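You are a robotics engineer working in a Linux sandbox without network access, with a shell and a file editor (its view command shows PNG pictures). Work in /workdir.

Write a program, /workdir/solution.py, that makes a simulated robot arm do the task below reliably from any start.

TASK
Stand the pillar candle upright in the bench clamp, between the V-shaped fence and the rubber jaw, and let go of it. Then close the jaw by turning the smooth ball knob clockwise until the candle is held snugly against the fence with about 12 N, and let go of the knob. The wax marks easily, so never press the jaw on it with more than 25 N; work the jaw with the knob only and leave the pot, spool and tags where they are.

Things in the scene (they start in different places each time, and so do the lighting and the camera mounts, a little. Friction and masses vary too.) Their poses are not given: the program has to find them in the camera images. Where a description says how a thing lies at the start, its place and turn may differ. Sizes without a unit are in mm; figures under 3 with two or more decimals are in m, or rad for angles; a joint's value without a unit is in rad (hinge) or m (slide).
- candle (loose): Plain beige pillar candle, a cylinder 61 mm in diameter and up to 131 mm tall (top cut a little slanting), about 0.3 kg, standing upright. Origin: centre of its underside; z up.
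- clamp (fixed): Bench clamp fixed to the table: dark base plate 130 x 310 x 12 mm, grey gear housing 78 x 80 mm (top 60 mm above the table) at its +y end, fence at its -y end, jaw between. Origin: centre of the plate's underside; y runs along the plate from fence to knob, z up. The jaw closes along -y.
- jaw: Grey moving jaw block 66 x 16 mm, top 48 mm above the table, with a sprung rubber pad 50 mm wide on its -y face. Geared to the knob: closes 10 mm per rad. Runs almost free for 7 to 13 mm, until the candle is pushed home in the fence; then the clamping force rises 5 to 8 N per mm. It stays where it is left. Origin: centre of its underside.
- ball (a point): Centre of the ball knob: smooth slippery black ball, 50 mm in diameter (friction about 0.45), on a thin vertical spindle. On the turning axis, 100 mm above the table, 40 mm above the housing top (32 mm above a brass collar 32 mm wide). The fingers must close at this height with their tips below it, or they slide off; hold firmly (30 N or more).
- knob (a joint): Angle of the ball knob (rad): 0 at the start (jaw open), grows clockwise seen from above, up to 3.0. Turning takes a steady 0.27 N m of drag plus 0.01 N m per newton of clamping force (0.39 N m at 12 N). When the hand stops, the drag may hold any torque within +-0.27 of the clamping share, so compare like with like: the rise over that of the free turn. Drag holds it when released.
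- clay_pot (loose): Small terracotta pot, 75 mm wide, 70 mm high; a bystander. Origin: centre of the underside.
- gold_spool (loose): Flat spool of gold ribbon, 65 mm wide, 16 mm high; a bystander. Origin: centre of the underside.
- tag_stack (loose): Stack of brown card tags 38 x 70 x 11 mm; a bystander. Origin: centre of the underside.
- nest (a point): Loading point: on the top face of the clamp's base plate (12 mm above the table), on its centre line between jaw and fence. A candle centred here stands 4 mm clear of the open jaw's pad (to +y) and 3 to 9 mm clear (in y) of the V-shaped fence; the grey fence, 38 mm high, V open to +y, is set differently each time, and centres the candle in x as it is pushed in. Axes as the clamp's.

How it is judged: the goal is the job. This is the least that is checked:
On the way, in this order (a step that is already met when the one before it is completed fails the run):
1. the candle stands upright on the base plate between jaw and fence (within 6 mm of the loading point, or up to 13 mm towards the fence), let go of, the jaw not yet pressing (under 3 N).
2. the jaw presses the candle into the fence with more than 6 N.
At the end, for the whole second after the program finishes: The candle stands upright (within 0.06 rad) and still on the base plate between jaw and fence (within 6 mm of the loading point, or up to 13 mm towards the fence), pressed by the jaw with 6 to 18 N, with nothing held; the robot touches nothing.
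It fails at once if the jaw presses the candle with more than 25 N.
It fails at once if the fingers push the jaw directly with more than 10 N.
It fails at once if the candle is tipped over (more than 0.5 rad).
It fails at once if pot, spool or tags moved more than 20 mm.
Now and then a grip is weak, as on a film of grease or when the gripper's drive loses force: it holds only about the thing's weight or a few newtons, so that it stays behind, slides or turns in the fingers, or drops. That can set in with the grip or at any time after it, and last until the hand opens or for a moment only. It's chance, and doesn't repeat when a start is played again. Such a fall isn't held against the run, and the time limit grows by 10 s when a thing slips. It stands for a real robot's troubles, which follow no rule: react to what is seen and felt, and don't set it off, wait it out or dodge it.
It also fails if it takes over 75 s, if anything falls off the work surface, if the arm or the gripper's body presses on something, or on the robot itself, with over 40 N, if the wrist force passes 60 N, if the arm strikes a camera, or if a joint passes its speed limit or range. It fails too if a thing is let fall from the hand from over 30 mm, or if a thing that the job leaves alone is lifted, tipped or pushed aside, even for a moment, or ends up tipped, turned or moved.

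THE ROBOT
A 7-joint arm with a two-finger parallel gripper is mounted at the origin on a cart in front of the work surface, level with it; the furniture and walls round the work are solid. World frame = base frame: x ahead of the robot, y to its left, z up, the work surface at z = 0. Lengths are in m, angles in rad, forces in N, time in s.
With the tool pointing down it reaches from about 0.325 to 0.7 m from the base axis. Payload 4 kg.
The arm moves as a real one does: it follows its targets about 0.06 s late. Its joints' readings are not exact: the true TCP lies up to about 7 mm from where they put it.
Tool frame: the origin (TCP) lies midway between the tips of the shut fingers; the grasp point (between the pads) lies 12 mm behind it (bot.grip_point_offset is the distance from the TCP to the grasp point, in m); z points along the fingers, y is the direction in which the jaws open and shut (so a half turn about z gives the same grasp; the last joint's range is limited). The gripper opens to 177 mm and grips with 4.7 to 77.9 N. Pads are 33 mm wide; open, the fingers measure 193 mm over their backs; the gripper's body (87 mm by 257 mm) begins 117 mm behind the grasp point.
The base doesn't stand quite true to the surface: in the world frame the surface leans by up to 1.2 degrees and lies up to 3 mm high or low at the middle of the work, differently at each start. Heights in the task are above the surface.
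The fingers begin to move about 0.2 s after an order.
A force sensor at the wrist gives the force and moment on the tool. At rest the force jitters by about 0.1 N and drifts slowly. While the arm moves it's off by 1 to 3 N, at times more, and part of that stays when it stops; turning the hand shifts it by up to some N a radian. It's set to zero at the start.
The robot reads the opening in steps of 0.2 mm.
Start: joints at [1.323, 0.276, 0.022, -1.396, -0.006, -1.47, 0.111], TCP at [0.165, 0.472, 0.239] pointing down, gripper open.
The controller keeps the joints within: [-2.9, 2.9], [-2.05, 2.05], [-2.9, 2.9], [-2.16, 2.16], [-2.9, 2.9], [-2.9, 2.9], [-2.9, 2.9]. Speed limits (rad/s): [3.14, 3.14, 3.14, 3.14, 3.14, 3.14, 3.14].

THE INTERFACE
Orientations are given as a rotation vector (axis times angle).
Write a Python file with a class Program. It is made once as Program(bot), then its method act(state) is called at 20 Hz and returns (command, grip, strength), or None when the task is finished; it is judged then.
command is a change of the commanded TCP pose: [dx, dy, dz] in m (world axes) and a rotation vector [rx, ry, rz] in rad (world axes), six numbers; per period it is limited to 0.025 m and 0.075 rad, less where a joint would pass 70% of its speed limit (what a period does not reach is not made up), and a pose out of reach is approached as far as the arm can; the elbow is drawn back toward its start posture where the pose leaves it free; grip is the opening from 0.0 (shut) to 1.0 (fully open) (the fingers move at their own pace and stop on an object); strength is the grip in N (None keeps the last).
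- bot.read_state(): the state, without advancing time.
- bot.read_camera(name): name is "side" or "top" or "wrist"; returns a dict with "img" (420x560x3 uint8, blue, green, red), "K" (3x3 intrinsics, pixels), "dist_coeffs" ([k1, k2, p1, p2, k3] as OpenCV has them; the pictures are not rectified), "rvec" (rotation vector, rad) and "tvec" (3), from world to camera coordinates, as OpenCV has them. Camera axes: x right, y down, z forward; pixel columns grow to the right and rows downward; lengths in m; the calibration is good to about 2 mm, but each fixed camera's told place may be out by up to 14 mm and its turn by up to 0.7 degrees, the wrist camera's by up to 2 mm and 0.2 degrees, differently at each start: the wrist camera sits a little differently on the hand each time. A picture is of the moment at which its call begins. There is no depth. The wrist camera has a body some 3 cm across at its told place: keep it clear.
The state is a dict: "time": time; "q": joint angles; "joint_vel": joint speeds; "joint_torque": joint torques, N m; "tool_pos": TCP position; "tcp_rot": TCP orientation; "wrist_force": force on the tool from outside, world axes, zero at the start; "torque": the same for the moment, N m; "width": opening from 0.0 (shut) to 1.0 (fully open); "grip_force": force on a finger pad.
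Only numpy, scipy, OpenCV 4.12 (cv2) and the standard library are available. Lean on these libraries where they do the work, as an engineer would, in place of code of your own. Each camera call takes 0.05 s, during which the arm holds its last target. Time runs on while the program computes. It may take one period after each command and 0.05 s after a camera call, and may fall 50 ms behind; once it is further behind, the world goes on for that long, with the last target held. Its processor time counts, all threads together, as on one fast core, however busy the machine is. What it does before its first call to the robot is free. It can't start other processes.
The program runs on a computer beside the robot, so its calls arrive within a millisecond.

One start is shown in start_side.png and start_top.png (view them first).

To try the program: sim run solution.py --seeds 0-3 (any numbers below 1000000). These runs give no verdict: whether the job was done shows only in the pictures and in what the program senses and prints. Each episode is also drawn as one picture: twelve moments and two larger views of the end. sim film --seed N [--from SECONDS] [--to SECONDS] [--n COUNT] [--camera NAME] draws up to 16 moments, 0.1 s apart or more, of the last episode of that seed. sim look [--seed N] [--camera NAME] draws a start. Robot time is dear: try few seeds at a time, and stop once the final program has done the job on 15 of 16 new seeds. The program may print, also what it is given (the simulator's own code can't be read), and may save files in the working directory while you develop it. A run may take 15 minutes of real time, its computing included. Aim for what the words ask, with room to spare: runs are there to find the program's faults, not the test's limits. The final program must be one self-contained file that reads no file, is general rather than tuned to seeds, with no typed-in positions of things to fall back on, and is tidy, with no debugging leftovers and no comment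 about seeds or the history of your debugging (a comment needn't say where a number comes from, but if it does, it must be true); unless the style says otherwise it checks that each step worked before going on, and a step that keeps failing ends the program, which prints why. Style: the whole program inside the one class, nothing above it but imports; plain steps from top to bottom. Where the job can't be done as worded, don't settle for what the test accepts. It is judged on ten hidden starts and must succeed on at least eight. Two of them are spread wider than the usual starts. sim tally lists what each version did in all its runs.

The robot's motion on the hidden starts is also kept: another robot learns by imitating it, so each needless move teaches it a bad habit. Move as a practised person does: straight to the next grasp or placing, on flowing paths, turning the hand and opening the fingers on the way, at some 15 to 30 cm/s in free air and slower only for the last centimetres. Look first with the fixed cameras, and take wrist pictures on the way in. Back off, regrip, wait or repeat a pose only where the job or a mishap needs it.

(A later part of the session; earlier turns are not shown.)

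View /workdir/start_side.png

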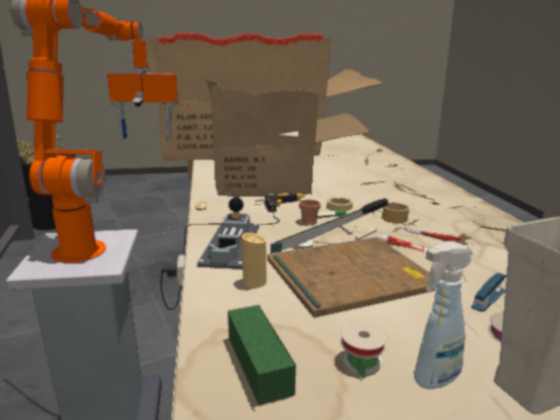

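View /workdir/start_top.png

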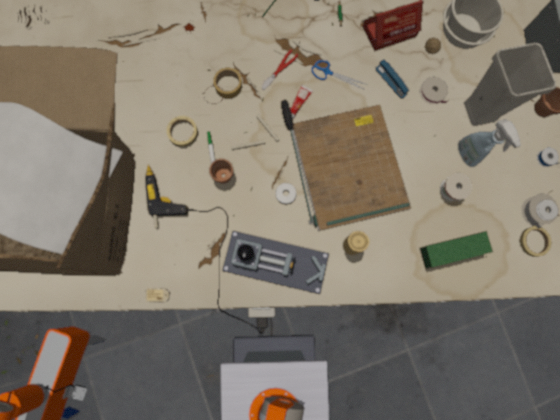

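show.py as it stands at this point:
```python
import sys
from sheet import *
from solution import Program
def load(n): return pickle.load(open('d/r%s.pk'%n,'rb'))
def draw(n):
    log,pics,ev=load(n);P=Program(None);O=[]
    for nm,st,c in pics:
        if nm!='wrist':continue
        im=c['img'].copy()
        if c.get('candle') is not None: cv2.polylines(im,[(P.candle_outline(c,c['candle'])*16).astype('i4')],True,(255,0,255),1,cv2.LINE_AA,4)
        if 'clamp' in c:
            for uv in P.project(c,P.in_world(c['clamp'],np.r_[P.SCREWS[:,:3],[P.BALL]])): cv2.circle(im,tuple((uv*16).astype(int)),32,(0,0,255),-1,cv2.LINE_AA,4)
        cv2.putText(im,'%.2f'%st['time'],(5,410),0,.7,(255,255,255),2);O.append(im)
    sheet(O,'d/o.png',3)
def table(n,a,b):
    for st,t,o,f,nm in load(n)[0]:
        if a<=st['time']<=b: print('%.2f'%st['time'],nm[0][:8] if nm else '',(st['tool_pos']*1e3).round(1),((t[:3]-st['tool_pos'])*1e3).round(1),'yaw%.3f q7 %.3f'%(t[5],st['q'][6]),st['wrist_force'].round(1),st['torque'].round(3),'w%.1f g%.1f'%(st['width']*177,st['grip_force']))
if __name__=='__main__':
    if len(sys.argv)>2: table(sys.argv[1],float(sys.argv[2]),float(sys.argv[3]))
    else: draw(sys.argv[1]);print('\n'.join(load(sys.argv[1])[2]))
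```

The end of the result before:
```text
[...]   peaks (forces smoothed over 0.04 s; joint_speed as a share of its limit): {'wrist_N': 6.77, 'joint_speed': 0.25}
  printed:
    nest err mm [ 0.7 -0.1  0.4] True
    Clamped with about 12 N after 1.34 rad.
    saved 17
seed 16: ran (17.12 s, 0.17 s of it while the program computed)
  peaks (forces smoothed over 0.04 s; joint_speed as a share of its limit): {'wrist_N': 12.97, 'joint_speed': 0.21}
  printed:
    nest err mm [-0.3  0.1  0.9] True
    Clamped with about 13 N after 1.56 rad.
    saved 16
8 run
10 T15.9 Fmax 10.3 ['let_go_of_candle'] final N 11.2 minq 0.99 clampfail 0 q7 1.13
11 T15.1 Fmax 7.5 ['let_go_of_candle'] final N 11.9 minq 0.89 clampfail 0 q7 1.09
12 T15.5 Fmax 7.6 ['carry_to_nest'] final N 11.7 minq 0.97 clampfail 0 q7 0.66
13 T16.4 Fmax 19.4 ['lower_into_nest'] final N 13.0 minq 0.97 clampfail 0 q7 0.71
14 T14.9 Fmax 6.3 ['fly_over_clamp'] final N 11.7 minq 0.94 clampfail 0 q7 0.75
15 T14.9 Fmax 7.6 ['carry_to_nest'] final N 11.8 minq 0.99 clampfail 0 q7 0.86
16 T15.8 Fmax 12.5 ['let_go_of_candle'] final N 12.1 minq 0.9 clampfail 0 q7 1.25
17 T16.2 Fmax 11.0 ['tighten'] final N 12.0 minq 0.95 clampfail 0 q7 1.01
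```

```bash
cd /workdir; python3 show.py 13; python3 show.py 13 6.5 11 | cut -c1-150; python3 show.py 16 8.8 10.2 | cut -c1-150; python3 show.py 16 11.8 15.2 | cut -c1-150
```

View /workdir/d/o.png

```text
2.61 clamp True [ 0.4436 -0.0448 -0.0082 -0.0195 -0.0109 -0.2807] 21ms
4.01 candle [ 0.4396 -0.3492 -0.0036 -0.018  -0.0103  0.1191  0.1648 -0.0678] q1.00 27ms
5.36 candle [ 0.439  -0.348  -0.0024 -0.0171 -0.0104  0.1194  0.157   0.0161] q1.00 20ms
5.36   hold [-0.0003  0.0007 -0.0881] [-0.0008 -0.0035] w0.0597
5.66 candle [ 0.436  -0.3459  0.0081 -0.0131 -0.0053  0.1194  0.157   0.0161] q1.00 15ms
5.66   hold [-0.0002  0.0006 -0.0877] [-0.0004 -0.0022] w0.0597
7.11 clamp True [ 0.4417 -0.041  -0.0085 -0.0185 -0.0107 -0.2766] 15ms
7.11 candle [ 0.4194 -0.1446  0.0777 -0.0168 -0.0072  0.1194  0.157   0.0161] q1.00 16ms
7.11   hold [-0.0005  0.0008 -0.0874] [0.0007 0.0013] w0.0597
7.51 clamp True [ 0.442  -0.0426 -0.0091 -0.0179 -0.0107 -0.2764] 12ms
7.51 candle [ 0.4191 -0.1282  0.0596 -0.0197 -0.0149  0.1194  0.157   0.0161] q0.99 12ms
7.51   hold [-0.0002  0.0008 -0.0868] [0.0009 0.0022] w0.0597
8.41 candle [ 0.4175 -0.1295  0.0093 -0.018  -0.0103  0.1194  0.157   0.0161] q0.97 14ms
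8.41   hold [-0.0005  0.0008 -0.0871] [0.0012 0.0032] w0.0597
9.01 clamp True [ 0.442  -0.0424 -0.0077 -0.0169 -0.0103 -0.2761] 15ms
9.01 candle [ 0.4156 -0.1286  0.0569 -0.0166 -0.0101  0.1194  0.157   0.0161] q0.99 12ms
9.01   hold [-0.0003  0.0008 -0.0871] [0.0006 0.0012] w0.0597
9.41 clamp True [ 0.4419 -0.0424 -0.0086 -0.0161 -0.0103 -0.2768] 12ms
9.41 candle [ 0.4181 -0.1289  0.056  -0.0178 -0.0141  0.1194  0.157   0.0161] q0.97 12ms
9.41   hold [-0.0003  0.0008 -0.0871] [0.0007 0.0014] w0.0597
11.06 clamp True [ 0.442  -0.0424 -0.0069 -0.014  -0.0119 -0.2763] 11ms
11.06 candle [ 0.4176 -0.1288  0.0081 -0.0131 -0.0114  0.1204  0.1849 -0.0001] q0.97 12ms
12.06 clamp True [ 0.4423 -0.0429 -0.0089 -0.005  -0.0127 -0.2717] 16ms
6.51 carry_to [ 432.4 -284.6  169.3] [-2.4 25.  -1.9] yaw-0.281 q7 -0.228 [-1.3  0.2 -5.1] [-0.057  0.009  0.001] w59.7 g16.0
6.56 carry_to [ 431.5 -272.5  168.9] [-2.8 25.7 -2. ] yaw-0.281 q7 -0.205 [ 0.  -0.6 -3.2] [-0.035  0.005 -0.004] w59.7 g16.0
6.61 carry_to [ 430.5 -260.   168.5] [-3.1 26.1 -2. ] yaw-0.281 q7 -0.180 [-1.2  0.3 -3. ] [-0.046 -0.026 -0.002] w59.7 g16.0
6.66 carry_to [ 429.2 -247.   168.1] [-3.1 26.1 -2.1] yaw-0.281 q7 -0.154 [-1.   1.  -4.5] [-0.006  0.01  -0.003] w59.7 g16.0
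6.71 carry_to [ 427.9 -234.   167.8] [-3.1 25.7 -2.1] yaw-0.281 q7 -0.127 [ 1.9  0.6 -5.7] [-0.     0.013 -0.005] w59.7 g16.0
6.76 carry_to [ 426.7 -221.   167.4] [-3.1 25.  -2.1] yaw-0.281 q7 -0.099 [ 0.6  1.7 -3.5] [ 0.02   0.007 -0.004] w59.7 g16.0
6.81 carry_to [ 425.5 -208.2  167. ] [-3.1 24.  -2.2] yaw-0.281 q7 -0.071 [ 1.5  2.8 -4.7] [0.019 0.01  0.01 ] w59.7 g16.0
6.86 carry_to [ 424.4 -195.6  166.6] [-3.1 22.4 -2.2] yaw-0.281 q7 -0.043 [ 0.2  1.1 -3.4] [ 0.021  0.022 -0.004] w59.7 g16.0
6.91 carry_to [ 423.5 -183.1  166.3] [-3.2 20.1 -2.2] yaw-0.281 q7 -0.015 [ 1.8 -2.1 -1.6] [ 0.009  0.014 -0.004] w59.7 g16.0
6.96 carry_to [ 422.6 -171.2  165.9] [-3.2 17.3 -2.1] yaw-0.281 q7 0.011 [ 2.9  1.  -3.2] [ 0.218 -0.042  0.007] w59.7 g16.0
7.01 carry_to [ 421.3 -161.2  165.6] [-2.7 15.3 -2. ] yaw-0.281 q7 0.035 [-0.5  0.6 -2.8] [ 0.065 -0.015  0.001] w59.7 g16.0
7.06 carry_to [ 420.1 -152.1  165.3] [-2.2 12.7 -2. ] yaw-0.281 q7 0.057 [-0.7  0.5 -3.6] [ 0.098  0.002 -0.001] w59.7 g16.0
7.11 lower_in [ 418.9 -144.   165.1] [-1.5  9.8 -2.8] yaw-0.281 q7 0.076 [-1.1  0.8 -3. ] [ 0.128 -0.009  0.001] w59.7 g16.0
7.21 lower_in [ 418.1 -136.4  164.5] [-1.2  5.9 -4.5] yaw-0.281 q7 0.092 [-0.5 -0.5 -2.8] [-0.06   0.018  0.001] w59.7 g16.0
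7.26 lower_in [ 418.7 -136.2  163.3] [-2.1  7.7 -6.6] yaw-0.281 q7 0.101 [ 1.2 -1.4 -2. ] [-0.318 -0.187 -0.003] w59.7 g16.0
7.31 lower_in [ 417.1 -133.4  161. ] [-0.8  5.5 -8. ] yaw-0.281 q7 0.109 [-1.3 -1.2 -3. ] [-0.055  0.02  -0.006] w59.7 g16.0
7.36 lower_in [ 415.7 -129.1  157.3] [ 0.4  1.6 -8.4] yaw-0.281 q7 0.113 [-1.2  2.8 -5.6] [ 0.441  0.14  -0.008] w59.7 g16.0
7.41 lower_in [ 416.3 -126.1  154. ] [-0.4 -1.  -8.9] yaw-0.281 q7 0.114 [-0.6  3.8 -3.6] [ 0.622 -0.054 -0.001] w59.7 g16.0
7.46 lower_in [ 417.2 -126.6  150.4] [-1.5 -0.1 -8.7] yaw-0.281 q7 0.114 [-0.3  0.  -3.4] [ 0.048 -0.029  0.002] w59.7 g16.0
7.51 lower_in [ 417.7 -127.2  146.4] [-2.1  0.8 -7.5] yaw-0.281 q7 0.115 [ 0.1  0.6 -4.3] [-0.04  -0.183 -0.003] w59.7 g16.0
7.61 lower_in [ 415.2 -127.2  141.8] [ 0.3  0.7 -5.2] yaw-0.281 q7 0.115 [-1.1  0.5 -2.6] [ 0.057  0.025 -0.004] w59.7 g16.0
7.66 lower_in [ 415.1 -127.   139.5] [ 0.4  0.2 -4.5] yaw-0.281 q7 0.115 [-0.2  1.  -2.7] [0.005 0.005 0.008] w59.7 g16.0
7.71 lower_in [ 415.4 -127.   137. ] [ 0.1  0.  -4.1] yaw-0.281 q7 0.115 [-0.3  0.3 -3.3] [ 0.011 -0.013 -0.   ] w59.7 g16.0
7.76 lower_in [ 415.6 -127.2  135. ] [-0.  -0.1 -4.6] yaw-0.281 q7 0.115 [-0.6 -0.5 -2.3] [ 0.006  0.013 -0.015] w59.7 g16.0
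7.81 lower_in [ 415.9 -127.1  132.8] [-0.3 -0.5 -5.6] yaw-0.281 q7 0.114 [ 0.6 -0.  -2.4] [-0.005  0.009 -0.015] w59.7 g16.0
7.86 lower_in [ 416.2 -126.9  130.2] [-0.5 -1.  -6.5] yaw-0.281 q7 0.113 [-0.1 -0.4 -2.8] [-0.01  -0.     0.008] w59.7 g16.0
7.91 lower_in [ 416.4 -126.8  126.9] [-0.7 -1.3 -6.9] yaw-0.281 q7 0.111 [-0.9 -0.8 -3.2] [ 0.02  -0.018  0.004] w59.7 g16.0
7.96 lower_in [ 416.3 -127.   123.3] [-0.6 -1.2 -6.5] yaw-0.281 q7 0.110 [-0.8  1.4 -3.5] [ 0.018  0.003 -0.004] w59.7 g16.0
8.01 lower_in [ 416.2 -127.3  119.6] [-0.4 -1.  -5.8] yaw-0.281 q7 0.109 [-0.5  0.3 -3.5] [-0.001  0.015  0.002] w59.7 g16.0
8.06 lower_in [ 416.1 -127.5  116.2] [-0.3 -0.8 -5.6] yaw-0.281 q7 0.109 [-0.1 -0.8 -3.2] [-0.008  0.009 -0.001] w59.7 g16.0
8.11 lower_in [ 416.1 -127.7  113.1] [-0.3 -0.7 -5.7] yaw-0.281 q7 0.108 [ 0.2  0.2 -3.2] [0.004 0.015 0.003] w59.7 g16.0
8.16 lower_in [ 416.2 -127.9  110. ] [-0.4 -0.6 -5.7] yaw-0.281 q7 0.108 [ 1.1 -0.  -3.6] [-0.    -0.003 -0.003] w59.7 g16.0
8.21 lower_in [ 416.2 -128.1  106.8] [-0.3 -0.5 -5.5] yaw-0.281 q7 0.108 [-0.1 -0.2 -2.9] [ 0.004  0.001 -0.003] w59.7 g16.0
8.26 lower_in [ 416.2 -128.2  103.7] [-0.3 -0.4 -5.1] yaw-0.281 q7 0.107 [-0.2 -0.5 -3.3] [0.002 0.004 0.003] w59.7 g16.0
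8.31 lower_in [ 416.2 -128.4  100.7] [-0.2 -0.3 -4.4] yaw-0.281 q7 0.107 [ 0.6 -0.2 -3.5] [-0.001  0.014  0.004] w59.7 g16.0
8.36 lower_in [ 416.2 -128.5   98. ] [-0.2 -0.2 -3.7] yaw-0.281 q7 0.106 [-0.6 -1.  -3.7] [-0.001  0.012  0.002] w59.7 g16.0
8.41 lower_in [ 416.7 -128.8   96.4] [-0.7  0.1  0.1] yaw-0.281 q7 0.106 [-0.7  0.3  8.5] [ 0.025  0.238 -0.001] w59.7 g16.0
8.51 lower_in [ 417.  -128.9   96.3] [-1.1  0.3  4.4] yaw-0.281 q7 0.105 [-4.1  1.2 18.9] [ 0.28   0.989 -0.018] w59.7 g16.0
8.56 lower_in [ 416.9 -128.9   96.4] [-1.   0.4  9. ] yaw-0.281 q7 0.104 [-0.3 -0.4  3.1] [-0.011  0.02   0.007] w59.7 g16.0
8.61 lower_in [ 416.  -128.7   97.4] [-0.2  0.3 13.9] yaw-0.281 q7 0.104 [-0.2 -0.5 -5.1] [ 0.008 -0.128  0.006] w59.7 g16.0
8.66 lower_in [ 414.2 -128.6  101.4] [ 1.6  0.3 16.6] yaw-0.281 q7 0.105 [ 0.2 -0.3 -3.2] [-0.064  0.031  0.   ] w59.7 g16.0
8.71 lower_in [ 412.8 -128.1  107.3] [ 3.  -0.  17.5] yaw-0.281 q7 0.106 [-3.5  0.7 -2.9] [ 0.18   0.251 -0.007] w59.7 g16.0
8.76 lower_in [ 413.  -128.1  114.1] [ 2.7  0.  17.6] yaw-0.281 q7 0.107 [-0.8  0.5 -3.3] [ 0.02  -0.     0.003] w59.7 g16.0
8.81 lower_in [ 413.5 -128.1  121.1] [ 2.1  0.2 16.8] yaw-0.281 q7 0.107 [-0.9 -1.  -2.1] [ 0.009 -0.014  0.001] w59.7 g16.0
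8.86 lower_in [ 414.  -128.1  128. ] [ 1.6  0.3 15.2] yaw-0.281 q7 0.108 [ 1.2 -0.9 -1.5] [-0.012 -0.003  0.007] w59.7 g16.0
8.91 lower_in [ 414.3 -128.   134.4] [ 1.3  0.3 12.7] yaw-0.281 q7 0.109 [-0.3 -0.7 -2.3] [ 0.009 -0.001  0.004] w59.7 g16.0
8.96 lower_in [ 414.5 -128.   139.8] [1.1 0.3 9.3] yaw-0.281 q7 0.110 [-1.4 -0.8 -2.8] [-0.011 -0.009  0.006] w59.7 g16.0
9.01 lower_in [ 414.7 -128.   144. ] [0.9 0.3 4.9] yaw-0.281 q7 0.110 [-0.3 -0.9 -2.1] [-0.     0.025 -0.004] w59.7 g16.0
9.11 lower_in [ 415.4 -127.9  147.2] [0.2 0.2 0.7] yaw-0.281 q7 0.111 [-0.3 -0.4 -2.9] [-0.009 -0.013 -0.005] w59.7 g16.0
9.16 lower_in [ 415.5 -127.8  147.2] [ 0.2  0.  -0.6] yaw-0.281 q7 0.111 [-0.2 -0.3 -3.4] [ 0.008  0.014 -0.007] w59.7 g16.0
9.21 lower_in [ 415.5 -127.8  147.2] [ 0.1 -0.  -2.3] yaw-0.281 q7 0.111 [ 0.1 -0.5 -2.9] [-0.003 -0.007 -0.006] w59.7 g16.0
9.26 lower_in [ 415.7 -127.8  147.2] [ 0. -0. -4.] yaw-0.281 q7 0.111 [-0.3 -0.  -3.3] [0.005 0.028 0.007] w59.7 g16.0
9.31 lower_in [ 416.1 -127.9  146.7] [-0.4  0.1 -5.2] yaw-0.281 q7 0.111 [-0.6  0.5 -2.3] [ 0.005  0.026 -0.001] w59.7 g16.0
9.36 lower_in [ 416.6 -128.1  145. ] [-0.9  0.2 -4.9] yaw-0.281 q7 0.111 [-0.2  0.2 -3.7] [ 0.001 -0.014  0.008] w59.7 g16.0
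9.41 lower_in [ 416.8 -128.2  143.1] [-1.1  0.3 -4.5] yaw-0.281 q7 0.111 [-0.1  0.5 -3.4] [-0.003 -0.017  0.002] w59.7 g16.0
9.51 lower_in [ 416.4 -128.2  140.6] [-0.6  0.3 -3.6] yaw-0.281 q7 0.111 [-0.1  0.1 -3.1] [ 0.02   0.028 -0.004] w59.7 g16.0
9.56 lower_in [ 416.3 -128.3  139.3] [-0.5  0.3 -4. ] yaw-0.281 q7 0.111 [-0.2 -0.6 -3.5] [-0.009  0.004 -0.001] w59.7 g16.0
9.61 lower_in [ 416.2 -128.3  137.4] [-0.4  0.3 -4.2] yaw-0.281 q7 0.110 [-0.3  0.2 -3.1] [0.002 0.006 0.003] w59.7 g16.0
9.66 lower_in [ 416.1 -128.4  135.4] [-0.4  0.4 -4.7] yaw-0.281 q7 0.110 [ 0.7 -0.3 -3.3] [-0.003  0.009  0.003] w59.7 g16.0
9.71 lower_in [ 416.1 -128.6  133.2] [-0.3  0.5 -5.7] yaw-0.281 q7 0.109 [-0.3  0.  -3.4] [0.004 0.012 0.005] w59.7 g16.0
9.76 lower_in [ 416.1 -128.7  130.5] [-0.4  0.5 -6.6] yaw-0.281 q7 0.109 [-0.4  0.6 -2.8] [-0.005  0.006  0.001] w59.7 g16.0
9.81 lower_in [ 416.1 -128.8  127.3] [-0.3  0.6 -6.8] yaw-0.281 q7 0.108 [ 0.  -1.1 -2.6] [-0.023 -0.001 -0.005] w59.7 g16.0
9.86 lower_in [ 416.1 -128.7  123.7] [-0.3  0.4 -6.3] yaw-0.281 q7 0.108 [-0.6 -0.3 -2. ] [ 0.006 -0.007  0.   ] w59.7 g16.0
9.91 lower_in [ 416.  -128.5  120.1] [-0.2  0.2 -5.7] yaw-0.281 q7 0.107 [-1.  -0.4 -3.3] [0.007 0.003 0.007] w59.7 g16.0
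9.96 lower_in [ 416.  -128.5  116.8] [-0.1  0.1 -5.5] yaw-0.281 q7 0.107 [-0.4  0.3 -2.6] [ 0.007  0.012 -0.005] w59.7 g16.0
10.01 lower_in [ 416.1 -128.4  113.8] [-0.2 -0.  -5.7] yaw-0.281 q7 0.107 [ 0.1  0.5 -3. ] [ 0.002  0.005 -0.002] w59.7 g16.0
10.06 lower_in [ 416.2 -128.4  110.7] [-0.3 -0.1 -5.7] yaw-0.281 q7 0.106 [ 0.5 -0.5 -1.8] [ 0.    -0.005  0.004] w59.7 g16.0
10.11 lower_in [ 416.3 -128.4  107.5] [-0.3 -0.2 -5.5] yaw-0.281 q7 0.106 [ 0.9  0.7 -2.9] [0.003 0.002 0.007] w59.7 g16.0
10.16 lower_in [ 416.3 -128.4  104.3] [-0.3 -0.3 -5.1] yaw-0.281 q7 0.106 [ 0.2  0.4 -2.5] [ 0.001  0.002 -0.012] w59.7 g16.0
10.21 lower_in [ 416.3 -128.4  101.3] [-0.3 -0.3 -4.4] yaw-0.281 q7 0.105 [ 0.5 -0.5 -4.2] [-0.005  0.001 -0.001] w59.7 g16.0
10.26 lower_in [ 416.3 -128.3   98.6] [-0.3 -0.3 -3.7] yaw-0.281 q7 0.105 [ 0.7  0.3 -3.2] [-0.001  0.004  0.005] w59.7 g16.0
10.31 let_go_o [ 416.4 -128.4   96.3] [-0.4 -0.3 -0.7] yaw-0.281 q7 0.105 [-0.5  2.5 17.4] [ 0.407 -0.307  0.012] w59.7 g16.0
10.36 let_go_o [ 417.1 -128.6   96.3] [-1.  -0.1  0.1] yaw-0.281 q7 0.104 [-2.1  1.3 12.7] [0.25  0.583 0.001] w59.7 g16.0
10.41 let_go_o [ 417.1 -128.6   96.3] [-1.  -0.1  0.1] yaw-0.281 q7 0.104 [-2.2  1.4 12.5] [0.256 0.583 0.002] w59.7 g16.0
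10.46 let_go_o [ 417.1 -128.6   96.3] [-1.  -0.1  0.1] yaw-0.281 q7 0.104 [-2.1  1.6 12.7] [0.246 0.593 0.002] w59.7 g16.0
10.51 let_go_o [ 417.1 -128.6   96.3] [-1.  -0.1  0.1] yaw-0.281 q7 0.104 [-2.1  1.6 12.7] [ 0.251  0.605 -0.001] w59.7 g16.0
10.56 let_go_o [ 417.3 -128.5   95.5] [-1.2 -0.2  0.8] yaw-0.281 q7 0.104 [ 0.4  0.5 -2. ] [0.029 0.007 0.001] w63.9 g0.0
10.61 let_go_o [ 417.5 -128.7   95.9] [-1.4 -0.   1.7] yaw-0.281 q7 0.104 [-0.1  0.   0.9] [-0.029  0.005  0.004] w72.0 g0.0
10.66 let_go_o [ 417.6 -128.7   95.7] [-1.5  0.   5.2] yaw-0.281 q7 0.104 [-0.4  0.  -0.6] [-0.008  0.032 -0.011] w81.1 g0.0
10.71 let_go_o [ 417.4 -128.7   95.9] [-1.3 -0.  10. ] yaw-0.281 q7 0.104 [ 0.9  0.2 -1.5] [-0.023 -0.151  0.   ] w89.8 g0.0
10.76 let_go_o [ 414.7 -128.2   97.6] [ 1.3 -0.4 14.6] yaw-0.281 q7 0.104 [-0.6  0.1 -2.6] [-0.023  0.02   0.006] w93.1 g0.0
10.81 let_go_o [ 413.1 -127.9  102.5] [ 3.  -0.8 16.9] yaw-0.281 q7 0.104 [-1.5  0.7 -2.4] [ 0.005  0.058 -0.005] w94.4 g0.0
10.86 let_go_o [ 413.8 -127.9  109.1] [ 2.2 -0.7 17.8] yaw-0.281 q7 0.105 [-0.5 -0.3 -1.3] [-0.009 -0.011 -0.002] w94.7 g0.0
10.91 let_go_o [ 414.9 -128.1  116.4] [ 1.2 -0.6 18.1] yaw-0.281 q7 0.105 [-0.8  1.2 -1.9] [-0.013 -0.003 -0.006] w94.9 g0.0
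10.96 let_go_o [ 415.8 -128.2  124.1] [ 0.3 -0.5 17.6] yaw-0.281 q7 0.106 [ 1.1  0.8 -0.6] [ 0.018 -0.015 -0.005] w94.9 g0.0
8.82 let_go_o [497.5 -18.2 102.5] [-1.8  0.4  0.1] yaw-0.118 q7 0.201 [-1.4  0.3 12.4] [-0.036  0.353 -0.028] w59.5 g16.0
8.88 let_go_o [497.5 -18.2 102.5] [-1.8  0.4  0.1] yaw-0.118 q7 0.201 [-1.1  0.9 12.4] [ 0.062  0.336 -0.029] w59.5 g16.0
8.93 let_go_o [497.5 -18.2 102.5] [-1.8  0.4  0.1] yaw-0.118 q7 0.201 [-1.   0.5 12.5] [ 0.054  0.311 -0.015] w59.5 g16.0
8.97 let_go_o [497.5 -18.2 102.5] [-1.8  0.4  0.1] yaw-0.118 q7 0.201 [-0.9  0.6 12.2] [ 0.054  0.29  -0.02 ] w59.5 g16.0
9.03 let_go_o [497.2 -17.9 101.5] [-1.5  0.1  1. ] yaw-0.118 q7 0.201 [-0.   1.1 -1.4] [ 0.025  0.045 -0.008] w63.7 g0.0
9.07 let_go_o [497.1 -17.9 102. ] [-1.4  0.1  1.8] yaw-0.118 q7 0.201 [0.1 0.6 1.2] [-0.004 -0.012 -0.014] w71.8 g0.0
9.12 let_go_o [496.8 -17.8 101.6] [-1.1  0.   5.7] yaw-0.118 q7 0.201 [-0.1  0.7 -1.1] [-0.001 -0.002 -0.011] w81.0 g0.0
9.18 let_go_o [495.8 -17.9 102. ] [-0.1  0.1 10.5] yaw-0.118 q7 0.201 [-0.5  0.3 -0.2] [ 0.005  0.004 -0.012] w89.6 g0.0
9.22 let_go_o [493.9 -18.  103.6] [ 1.8  0.2 15.4] yaw-0.118 q7 0.201 [-1.3  0.4 -2.8] [-0.002  0.039 -0.017] w93.1 g0.0
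9.28 let_go_o [492.9 -18.1 108.7] [ 2.8  0.3 17.8] yaw-0.118 q7 0.201 [-1.3 -1.  -2.6] [-0.021  0.088  0.   ] w94.4 g0.0
9.32 let_go_o [493.7 -18.  115.7] [ 2.   0.2 18.7] yaw-0.118 q7 0.201 [-1.5 -0.2  0. ] [-0.003 -0.003 -0.003] w94.7 g0.0
9.38 let_go_o [494.2 -18.  123.4] [ 1.5  0.2 18.8] yaw-0.118 q7 0.201 [-0.8  0.4 -0.7] [ 0.005  0.011 -0.019] w94.9 g0.0
9.43 let_go_o [494.4 -17.9 131.5] [ 1.3  0.2 18.2] yaw-0.118 q7 0.201 [-0.3  1.4 -0.3] [ 0.006  0.025 -0.022] w94.9 g0.0
9.47 let_go_o [494.5 -18.  139.5] [ 1.2  0.2 16.8] yaw-0.118 q7 0.201 [ 0.9 -0.   0.3] [-0.01  0.02 -0.01] w94.9 g0.0
9.53 reach_fo [494.6 -18.  147. ] [ 1.2  1.3 14.4] yaw-0.113 q7 0.201 [-0.2  0.1 -0.3] [-0.03   0.023 -0.011] w94.9 g0.0
9.62 reach_fo [495.7 -17.5 155.3] [0.5 3.9 9.4] yaw-0.099 q7 0.201 [-0.1 -0.  -1.7] [-0.053  0.008 -0.02 ] w94.9 g0.0
9.68 reach_fo [495.2 -16.2 158.7] [1.6 7.4 7.1] yaw-0.077 q7 0.199 [-0.3 -0.1 -1.3] [-0.03   0.031 -0.021] w94.9 g0.0
9.72 reach_fo [495.1 -14.2 162.6] [ 2.5 11.9  3. ] yaw-0.048 q7 0.192 [-1.8  0.4 -0.1] [-0.085  0.044 -0.01 ] w94.9 g0.0
9.78 reach_fo [496.3 -10.5 164.5] [ 2.4 16.1  0.8] yaw-0.012 q7 0.182 [ 0.9 -1.3  0.6] [-0.095  0.013 -0.021] w94.9 g0.0
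9.82 reach_fo [497.   -5.  164.7] [ 2.8 19.7  0.2] yaw0.030 q7 0.167 [ 1.3 -1.4 -0.6] [-0.103  0.021 -0.016] w90.7 g0.0
9.88 reach_fo [497.9   2.6 165.1] [ 3.2 22.2 -0.6] yaw0.076 q7 0.150 [ 1.4 -1.9  0.3] [-0.113  0.065 -0.022] w87.0 g0.0
9.93 reach_fo [499.3  11.9 165.5] [ 3.2 23.8 -1.4] yaw0.125 q7 0.130 [-0.2 -0.6  1.8] [-0.078  0.052 -0.014] w85.7 g0.0
9.97 reach_fo [500.8  22.6 165.6] [ 3.1 24.6 -2. ] yaw0.178 q7 0.107 [-0.6  1.   0.1] [-0.091  0.016  0.001] w85.2 g0.0
10.03 reach_fo [502.3  34.7 165.3] [ 3.2 24.5 -2.1] yaw0.232 q7 0.083 [-0.5 -1.4 -0.6] [-0.069  0.034 -0.013] w85.0 g0.0
10.07 reach_fo [503.9  47.4 164.9] [ 3.2 24.  -2.2] yaw0.287 q7 0.056 [ 0.7 -0.2 -3.4] [ 0.017  0.035 -0.007] w85.0 g0.0
10.12 reach_fo [505.3  59.7 164.5] [ 3.3 23.9 -2.3] yaw0.343 q7 0.029 [-0.3  1.  -1. ] [ 0.004  0.015 -0.002] w85.0 g0.0
10.18 reach_fo [506.9  71.7 164. ] [ 3.2 23.9 -2.3] yaw0.397 q7 -0.000 [-1.   0.4 -0.8] [-0.007  0.018 -0.004] w85.0 g0.0
11.82 tighten [518.1 159.3  81.4] [-0.4  1.   0.9] yaw0.584 q7 -0.187 [ 1.  -1.7  2.5] [-0.369 -0.193  0.266] w48.7 g55.0
11.88 tighten [518.1 159.3  81.5] [-0.3  1.   0.9] yaw0.554 q7 -0.162 [ 1.4 -1.5  2.5] [-0.356 -0.195  0.28 ] w48.7 g55.0
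11.93 tighten [518.1 159.3  81.4] [-0.3  0.9  1. ] yaw0.524 q7 -0.136 [ 0.6 -0.6  2. ] [-0.366 -0.181  0.274] w48.7 g55.0
11.97 tighten [518.1 159.3  81.5] [-0.2  0.9  1. ] yaw0.494 q7 -0.109 [ 0.3 -1.4  1.4] [-0.37  -0.192  0.273] w48.7 g55.0
12.03 tighten [518.1 159.3  81.4] [-0.2  0.9  1. ] yaw0.464 q7 -0.082 [ 0.1 -0.5  1.8] [-0.373 -0.169  0.262] w48.7 g55.0
12.07 tighten [518.1 159.4  81.4] [-0.2  0.9  1.1] yaw0.434 q7 -0.055 [-0.1 -0.3  1.9] [-0.386 -0.165  0.256] w48.7 g55.0
12.12 tighten [518.1 159.4  81.5] [-0.1  0.8  1.1] yaw0.404 q7 -0.028 [ 0.3 -1.6  1.5] [-0.372 -0.19   0.276] w48.7 g55.0
12.18 tighten [518.  159.4  81.4] [-0.1  0.8  1.1] yaw0.374 q7 -0.001 [-0.5 -1.3  1.6] [-0.38  -0.193  0.277] w48.7 g55.0
12.22 tighten [518.  159.4  81.5] [-0.   0.7  1.2] yaw0.344 q7 0.026 [-0.  -1.2  2.6] [-0.408 -0.174  0.266] w48.7 g55.0
12.28 tighten [518.  159.4  81.4] [0.  0.7 1.2] yaw0.314 q7 0.053 [ 0.3 -1.4  2.2] [-0.391 -0.205  0.273] w48.7 g55.0
12.32 tighten [518.  159.5  81.5] [0.  0.6 1.2] yaw0.284 q7 0.080 [ 0.6 -2.   1.9] [-0.392 -0.205  0.265] w48.7 g55.0
12.38 tighten [518.  159.5  81.4] [0.1 0.6 1.3] yaw0.254 q7 0.107 [-0.4 -1.6  1.5] [-0.392 -0.219  0.27 ] w48.7 g55.0
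12.43 tighten [518.  159.5  81.4] [0.1 0.5 1.3] yaw0.224 q7 0.135 [-0.2 -2.1  1. ] [-0.415 -0.23   0.282] w48.7 g55.0
12.47 tighten [518.  159.5  81.5] [0.1 0.5 1.3] yaw0.196 q7 0.162 [ 0.3 -2.1  1.1] [-0.423 -0.236  0.278] w48.7 g55.0
12.53 tighten [518.  159.6  81.4] [0.2 0.4 1.3] yaw0.168 q7 0.188 [ 0.7 -2.9  1. ] [-0.4   -0.232  0.275] w48.7 g55.0
12.57 tighten [518.  159.6  81.5] [0.2 0.3 1.3] yaw0.140 q7 0.214 [ 0.8 -1.6  0.8] [-0.403 -0.231  0.276] w48.7 g55.0
12.62 tighten [518.  159.6  81.4] [0.3 0.3 1.3] yaw0.112 q7 0.240 [-0.8 -1.7 -0.5] [-0.428 -0.205  0.264] w48.7 g55.0
12.68 tighten [518.  159.6  81.4] [0.3 0.2 1.3] yaw0.084 q7 0.265 [ 1.2 -2.  -0.1] [-0.418 -0.22   0.284] w48.7 g55.0
12.72 tighten [518.  159.6  81.4] [0.4 0.2 1.3] yaw0.059 q7 0.291 [ 1.2 -2.   0.4] [-0.416 -0.193  0.282] w48.7 g55.0
12.78 tighten [518.  159.6  81.4] [0.4 0.1 1.3] yaw0.034 q7 0.316 [ 0.9 -2.3  0.2] [-0.397 -0.183  0.284] w48.7 g55.0
12.82 tighten [518.  159.7  81.4] [0.4 0.1 1.3] yaw0.009 q7 0.340 [ 0.3 -1.   0.7] [-0.376 -0.148  0.275] w48.7 g55.0
12.88 tighten [518.  159.7  81.4] [0.4 0.1 1.4] yaw-0.016 q7 0.363 [-1.1 -0.3  0.8] [-0.342 -0.122  0.27 ] w48.7 g55.0
12.93 tighten [518.  159.7  81.4] [0.4 0.  1.4] yaw-0.041 q7 0.386 [-0.3  0.4  0.5] [-0.35  -0.125  0.276] w48.7 g55.0
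12.97 tighten [518.  159.7  81.4] [0.5 0.  1.4] yaw-0.066 q7 0.409 [ 0.4 -0.5  0.8] [-0.341 -0.131  0.261] w48.7 g55.0
13.03 tighten [518.  159.8  81.4] [ 0.5 -0.   1.4] yaw-0.091 q7 0.432 [-1.  -1.9  0.4] [-0.338 -0.117  0.275] w48.7 g55.0
13.07 tighten [518.  159.8  81.4] [ 0.5 -0.   1.4] yaw-0.116 q7 0.455 [-0.5 -0.8  0.4] [-0.341 -0.107  0.284] w48.7 g55.0
13.12 tighten [518.  159.8  81.4] [ 0.5 -0.1  1.4] yaw-0.141 q7 0.478 [-0.6 -0.6  0.5] [-0.321 -0.117  0.273] w48.7 g55.0
13.18 tighten [518.  159.8  81.4] [ 0.5 -0.1  1.4] yaw-0.166 q7 0.502 [-0.1 -1.2  0.9] [-0.31  -0.097  0.264] w48.7 g55.0
13.22 tighten [518.  159.8  81.4] [ 0.6 -0.1  1.4] yaw-0.191 q7 0.525 [ 0.2 -0.9  0.7] [-0.317 -0.113  0.281] w48.7 g55.0
13.28 tighten [518.  159.8  81.4] [ 0.6 -0.2  1.4] yaw-0.216 q7 0.548 [ 0.3 -0.4  0.1] [-0.301 -0.109  0.273] w48.7 g55.0
13.32 tighten [518.  159.9  81.4] [ 0.6 -0.2  1.4] yaw-0.241 q7 0.571 [-1.  -0.3  0.3] [-0.272 -0.084  0.266] w48.7 g55.0
13.38 tighten [518.  159.9  81.4] [ 0.6 -0.2  1.5] yaw-0.266 q7 0.595 [-1.1 -0.2  1.1] [-0.279 -0.079  0.276] w48.7 g55.0
13.43 tighten [518.  159.9  81.4] [ 0.6 -0.2  1.5] yaw-0.291 q7 0.618 [ 0.1 -0.7  0.2] [-0.276 -0.091  0.279] w48.7 g55.0
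13.47 tighten [518.  159.9  81.4] [ 0.6 -0.2  1.5] yaw-0.316 q7 0.641 [ 0.3 -0.5  1. ] [-0.27  -0.083  0.274] w48.7 g55.0
13.53 tighten [518.  160.   81.4] [ 0.7 -0.3  1.5] yaw-0.341 q7 0.665 [ 0.7 -0.5  0.4] [-0.256 -0.067  0.27 ] w48.7 g55.0
13.57 tighten [518.  160.   81.4] [ 0.7 -0.3  1.5] yaw-0.366 q7 0.688 [ 0.6 -1.4  1.5] [-0.26  -0.06   0.272] w48.7 g55.0
13.62 tighten [518.  160.   81.4] [ 0.7 -0.4  1.5] yaw-0.391 q7 0.711 [-0.9 -1.   0.5] [-0.241 -0.07   0.285] w48.7 g55.0
13.68 tighten [518.1 160.   81.4] [ 0.7 -0.4  1.5] yaw-0.416 q7 0.735 [ 0.2 -0.1  1. ] [-0.236 -0.051  0.279] w48.7 g55.0
13.72 tighten [518.1 160.   81.4] [ 0.7 -0.4  1.6] yaw-0.441 q7 0.758 [-0.1 -0.9  0.7] [-0.229 -0.065  0.278] w48.7 g55.0
13.78 tighten [518.1 160.1  81.4] [ 0.8 -0.5  1.6] yaw-0.466 q7 0.782 [ 0.6 -0.2  1. ] [-0.208 -0.061  0.263] w48.7 g55.0
13.82 tighten [518.1 160.1  81.4] [ 0.8 -0.5  1.6] yaw-0.491 q7 0.805 [ 0.3 -0.4  0.5] [-0.203 -0.032  0.265] w48.7 g55.0
13.88 tighten [518.1 160.1  81.4] [ 0.8 -0.5  1.6] yaw-0.516 q7 0.829 [ 0.2 -0.4  0.7] [-0.184 -0.052  0.272] w48.7 g55.0
13.93 tighten [518.1 160.1  81.4] [ 0.8 -0.5  1.6] yaw-0.541 q7 0.853 [ 0.5 -1.   1.3] [-0.202 -0.032  0.278] w48.7 g55.0
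13.97 tighten [518.1 160.1  81.4] [ 0.9 -0.6  1.6] yaw-0.566 q7 0.876 [-0.2 -0.8 -0.3] [-0.19  -0.032  0.277] w48.7 g55.0
14.03 tighten [518.1 160.1  81.4] [ 0.8 -0.5  1.6] yaw-0.591 q7 0.900 [-0.6  0.2 -0.9] [-0.183 -0.027  0.274] w48.7 g55.0
14.07 tighten [518.2 160.2  81.4] [ 0.9 -0.6  1.6] yaw-0.616 q7 0.923 [-0.3 -0.4  0.7] [-0.177 -0.001  0.284] w48.7 g55.0
14.12 tighten [518.1 160.2  81.4] [ 0.9 -0.6  1.6] yaw-0.641 q7 0.947 [-0.9 -1.3  0.4] [-0.153 -0.005  0.268] w48.7 g55.0
14.18 tighten [518.2 160.2  81.4] [ 0.9 -0.6  1.6] yaw-0.666 q7 0.971 [ 0.4  0.9 -0.1] [-0.14  -0.007  0.269] w48.7 g55.0
14.22 tighten [518.2 160.2  81.4] [ 0.9 -0.6  1.6] yaw-0.691 q7 0.994 [0.7 0.3 0.5] [-0.145 -0.006  0.272] w48.7 g55.0
14.28 tighten [518.2 160.2  81.4] [ 0.9 -0.6  1.6] yaw-0.716 q7 1.018 [-0.4 -0.3  0.1] [-0.142  0.002  0.276] w48.7 g55.0
14.32 tighten [518.2 160.2  81.4] [ 0.9 -0.6  1.6] yaw-0.741 q7 1.042 [-0.1 -0.1  0.4] [-0.134 -0.004  0.291] w48.7 g55.0
14.38 tighten [518.2 160.3  81.4] [ 0.9 -0.7  1.6] yaw-0.766 q7 1.066 [-0.1  0.4  0.3] [-0.141  0.     0.292] w48.7 g55.0
14.43 tighten [518.2 160.3  81.4] [ 0.9 -0.7  1.6] yaw-0.791 q7 1.089 [-0.3  0.3  0.2] [-0.129  0.031  0.299] w48.7 g55.0
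14.47 tighten [518.3 160.3  81.4] [ 0.9 -0.7  1.7] yaw-0.811 q7 1.113 [-0.4  0.2  0.3] [-0.147  0.024  0.325] w48.7 g55.0
14.53 tighten [518.3 160.3  81.4] [ 0.9 -0.7  1.6] yaw-0.827 q7 1.135 [-0.7  0.4  0.2] [-0.154  0.023  0.329] w48.7 g55.0
14.57 tighten [518.3 160.3  81.4] [ 0.9 -0.7  1.7] yaw-0.840 q7 1.154 [-0.5 -0.3  0.2] [-0.166  0.031  0.354] w48.7 g55.0
14.62 tighten [518.3 160.3  81.4] [ 0.9 -0.7  1.7] yaw-0.849 q7 1.171 [-1.  -0.4  0.5] [-0.14   0.035  0.356] w48.7 g55.0
14.68 tighten [518.3 160.3  81.4] [ 1.  -0.7  1.6] yaw-0.858 q7 1.184 [-0.2  0.1 -0.5] [-0.103  0.005  0.362] w48.7 g55.0
14.72 tighten [518.3 160.3  81.4] [ 1.  -0.7  1.6] yaw-0.864 q7 1.195 [-0.3  0.  -1.8] [-0.115 -0.045  0.371] w48.7 g55.0
14.78 tighten [518.3 160.3  81.5] [ 1.  -0.7  1.5] yaw-0.870 q7 1.204 [ 0.4 -0.1 -2.6] [-0.133 -0.078  0.385] w48.7 g55.0
14.82 withdraw [518.3 160.3  81.4] [ 1.  -0.7  1.5] yaw-0.870 q7 1.212 [ 0.5  0.1 -2.1] [-0.174 -0.085  0.393] w48.7 g55.0
14.88 withdraw [518.3 160.4  81.4] [ 1.  -0.7  1.6] yaw-0.870 q7 1.217 [-0.3  0.  -0.2] [-0.057  0.038  0.383] w48.7 g55.0
14.93 withdraw [518.3 160.3  81.4] [ 1.  -0.7  1.6] yaw-0.870 q7 1.220 [-0.5 -0.1  1.3] [-0.017  0.019  0.386] w48.7 g55.0
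14.97 withdraw [518.3 160.4  81.4] [ 1.  -0.7  1.6] yaw-0.870 q7 1.222 [-0.8 -0.4  3.2] [-0.001  0.002  0.354] w48.7 g55.0
15.03 withdraw [518.3 160.3  81.3] [ 1.  -0.7  1.6] yaw-0.870 q7 1.223 [-1.  -0.   4.8] [ 0.057 -0.017  0.32 ] w48.7 g55.0
15.07 withdraw [518.2 160.4  81.1] [ 1.1 -0.8  1.9] yaw-0.870 q7 1.230 [-0.6  0.3  0.4] [ 0.005  0.048 -0.015] w53.1 g0.0
15.12 withdraw [518.5 160.4  81. ] [ 0.8 -0.8  3.1] yaw-0.870 q7 1.231 [-0.5  0.2  0.3] [ 0.006  0.017 -0.005] w61.0 g0.0
15.18 withdraw [519.  160.2  81.5] [ 0.3 -0.6  6. ] yaw-0.870 q7 1.231 [-0.9  0.6  0.4] [ 0.01   0.015 -0.011] w70.3 g0.0
```

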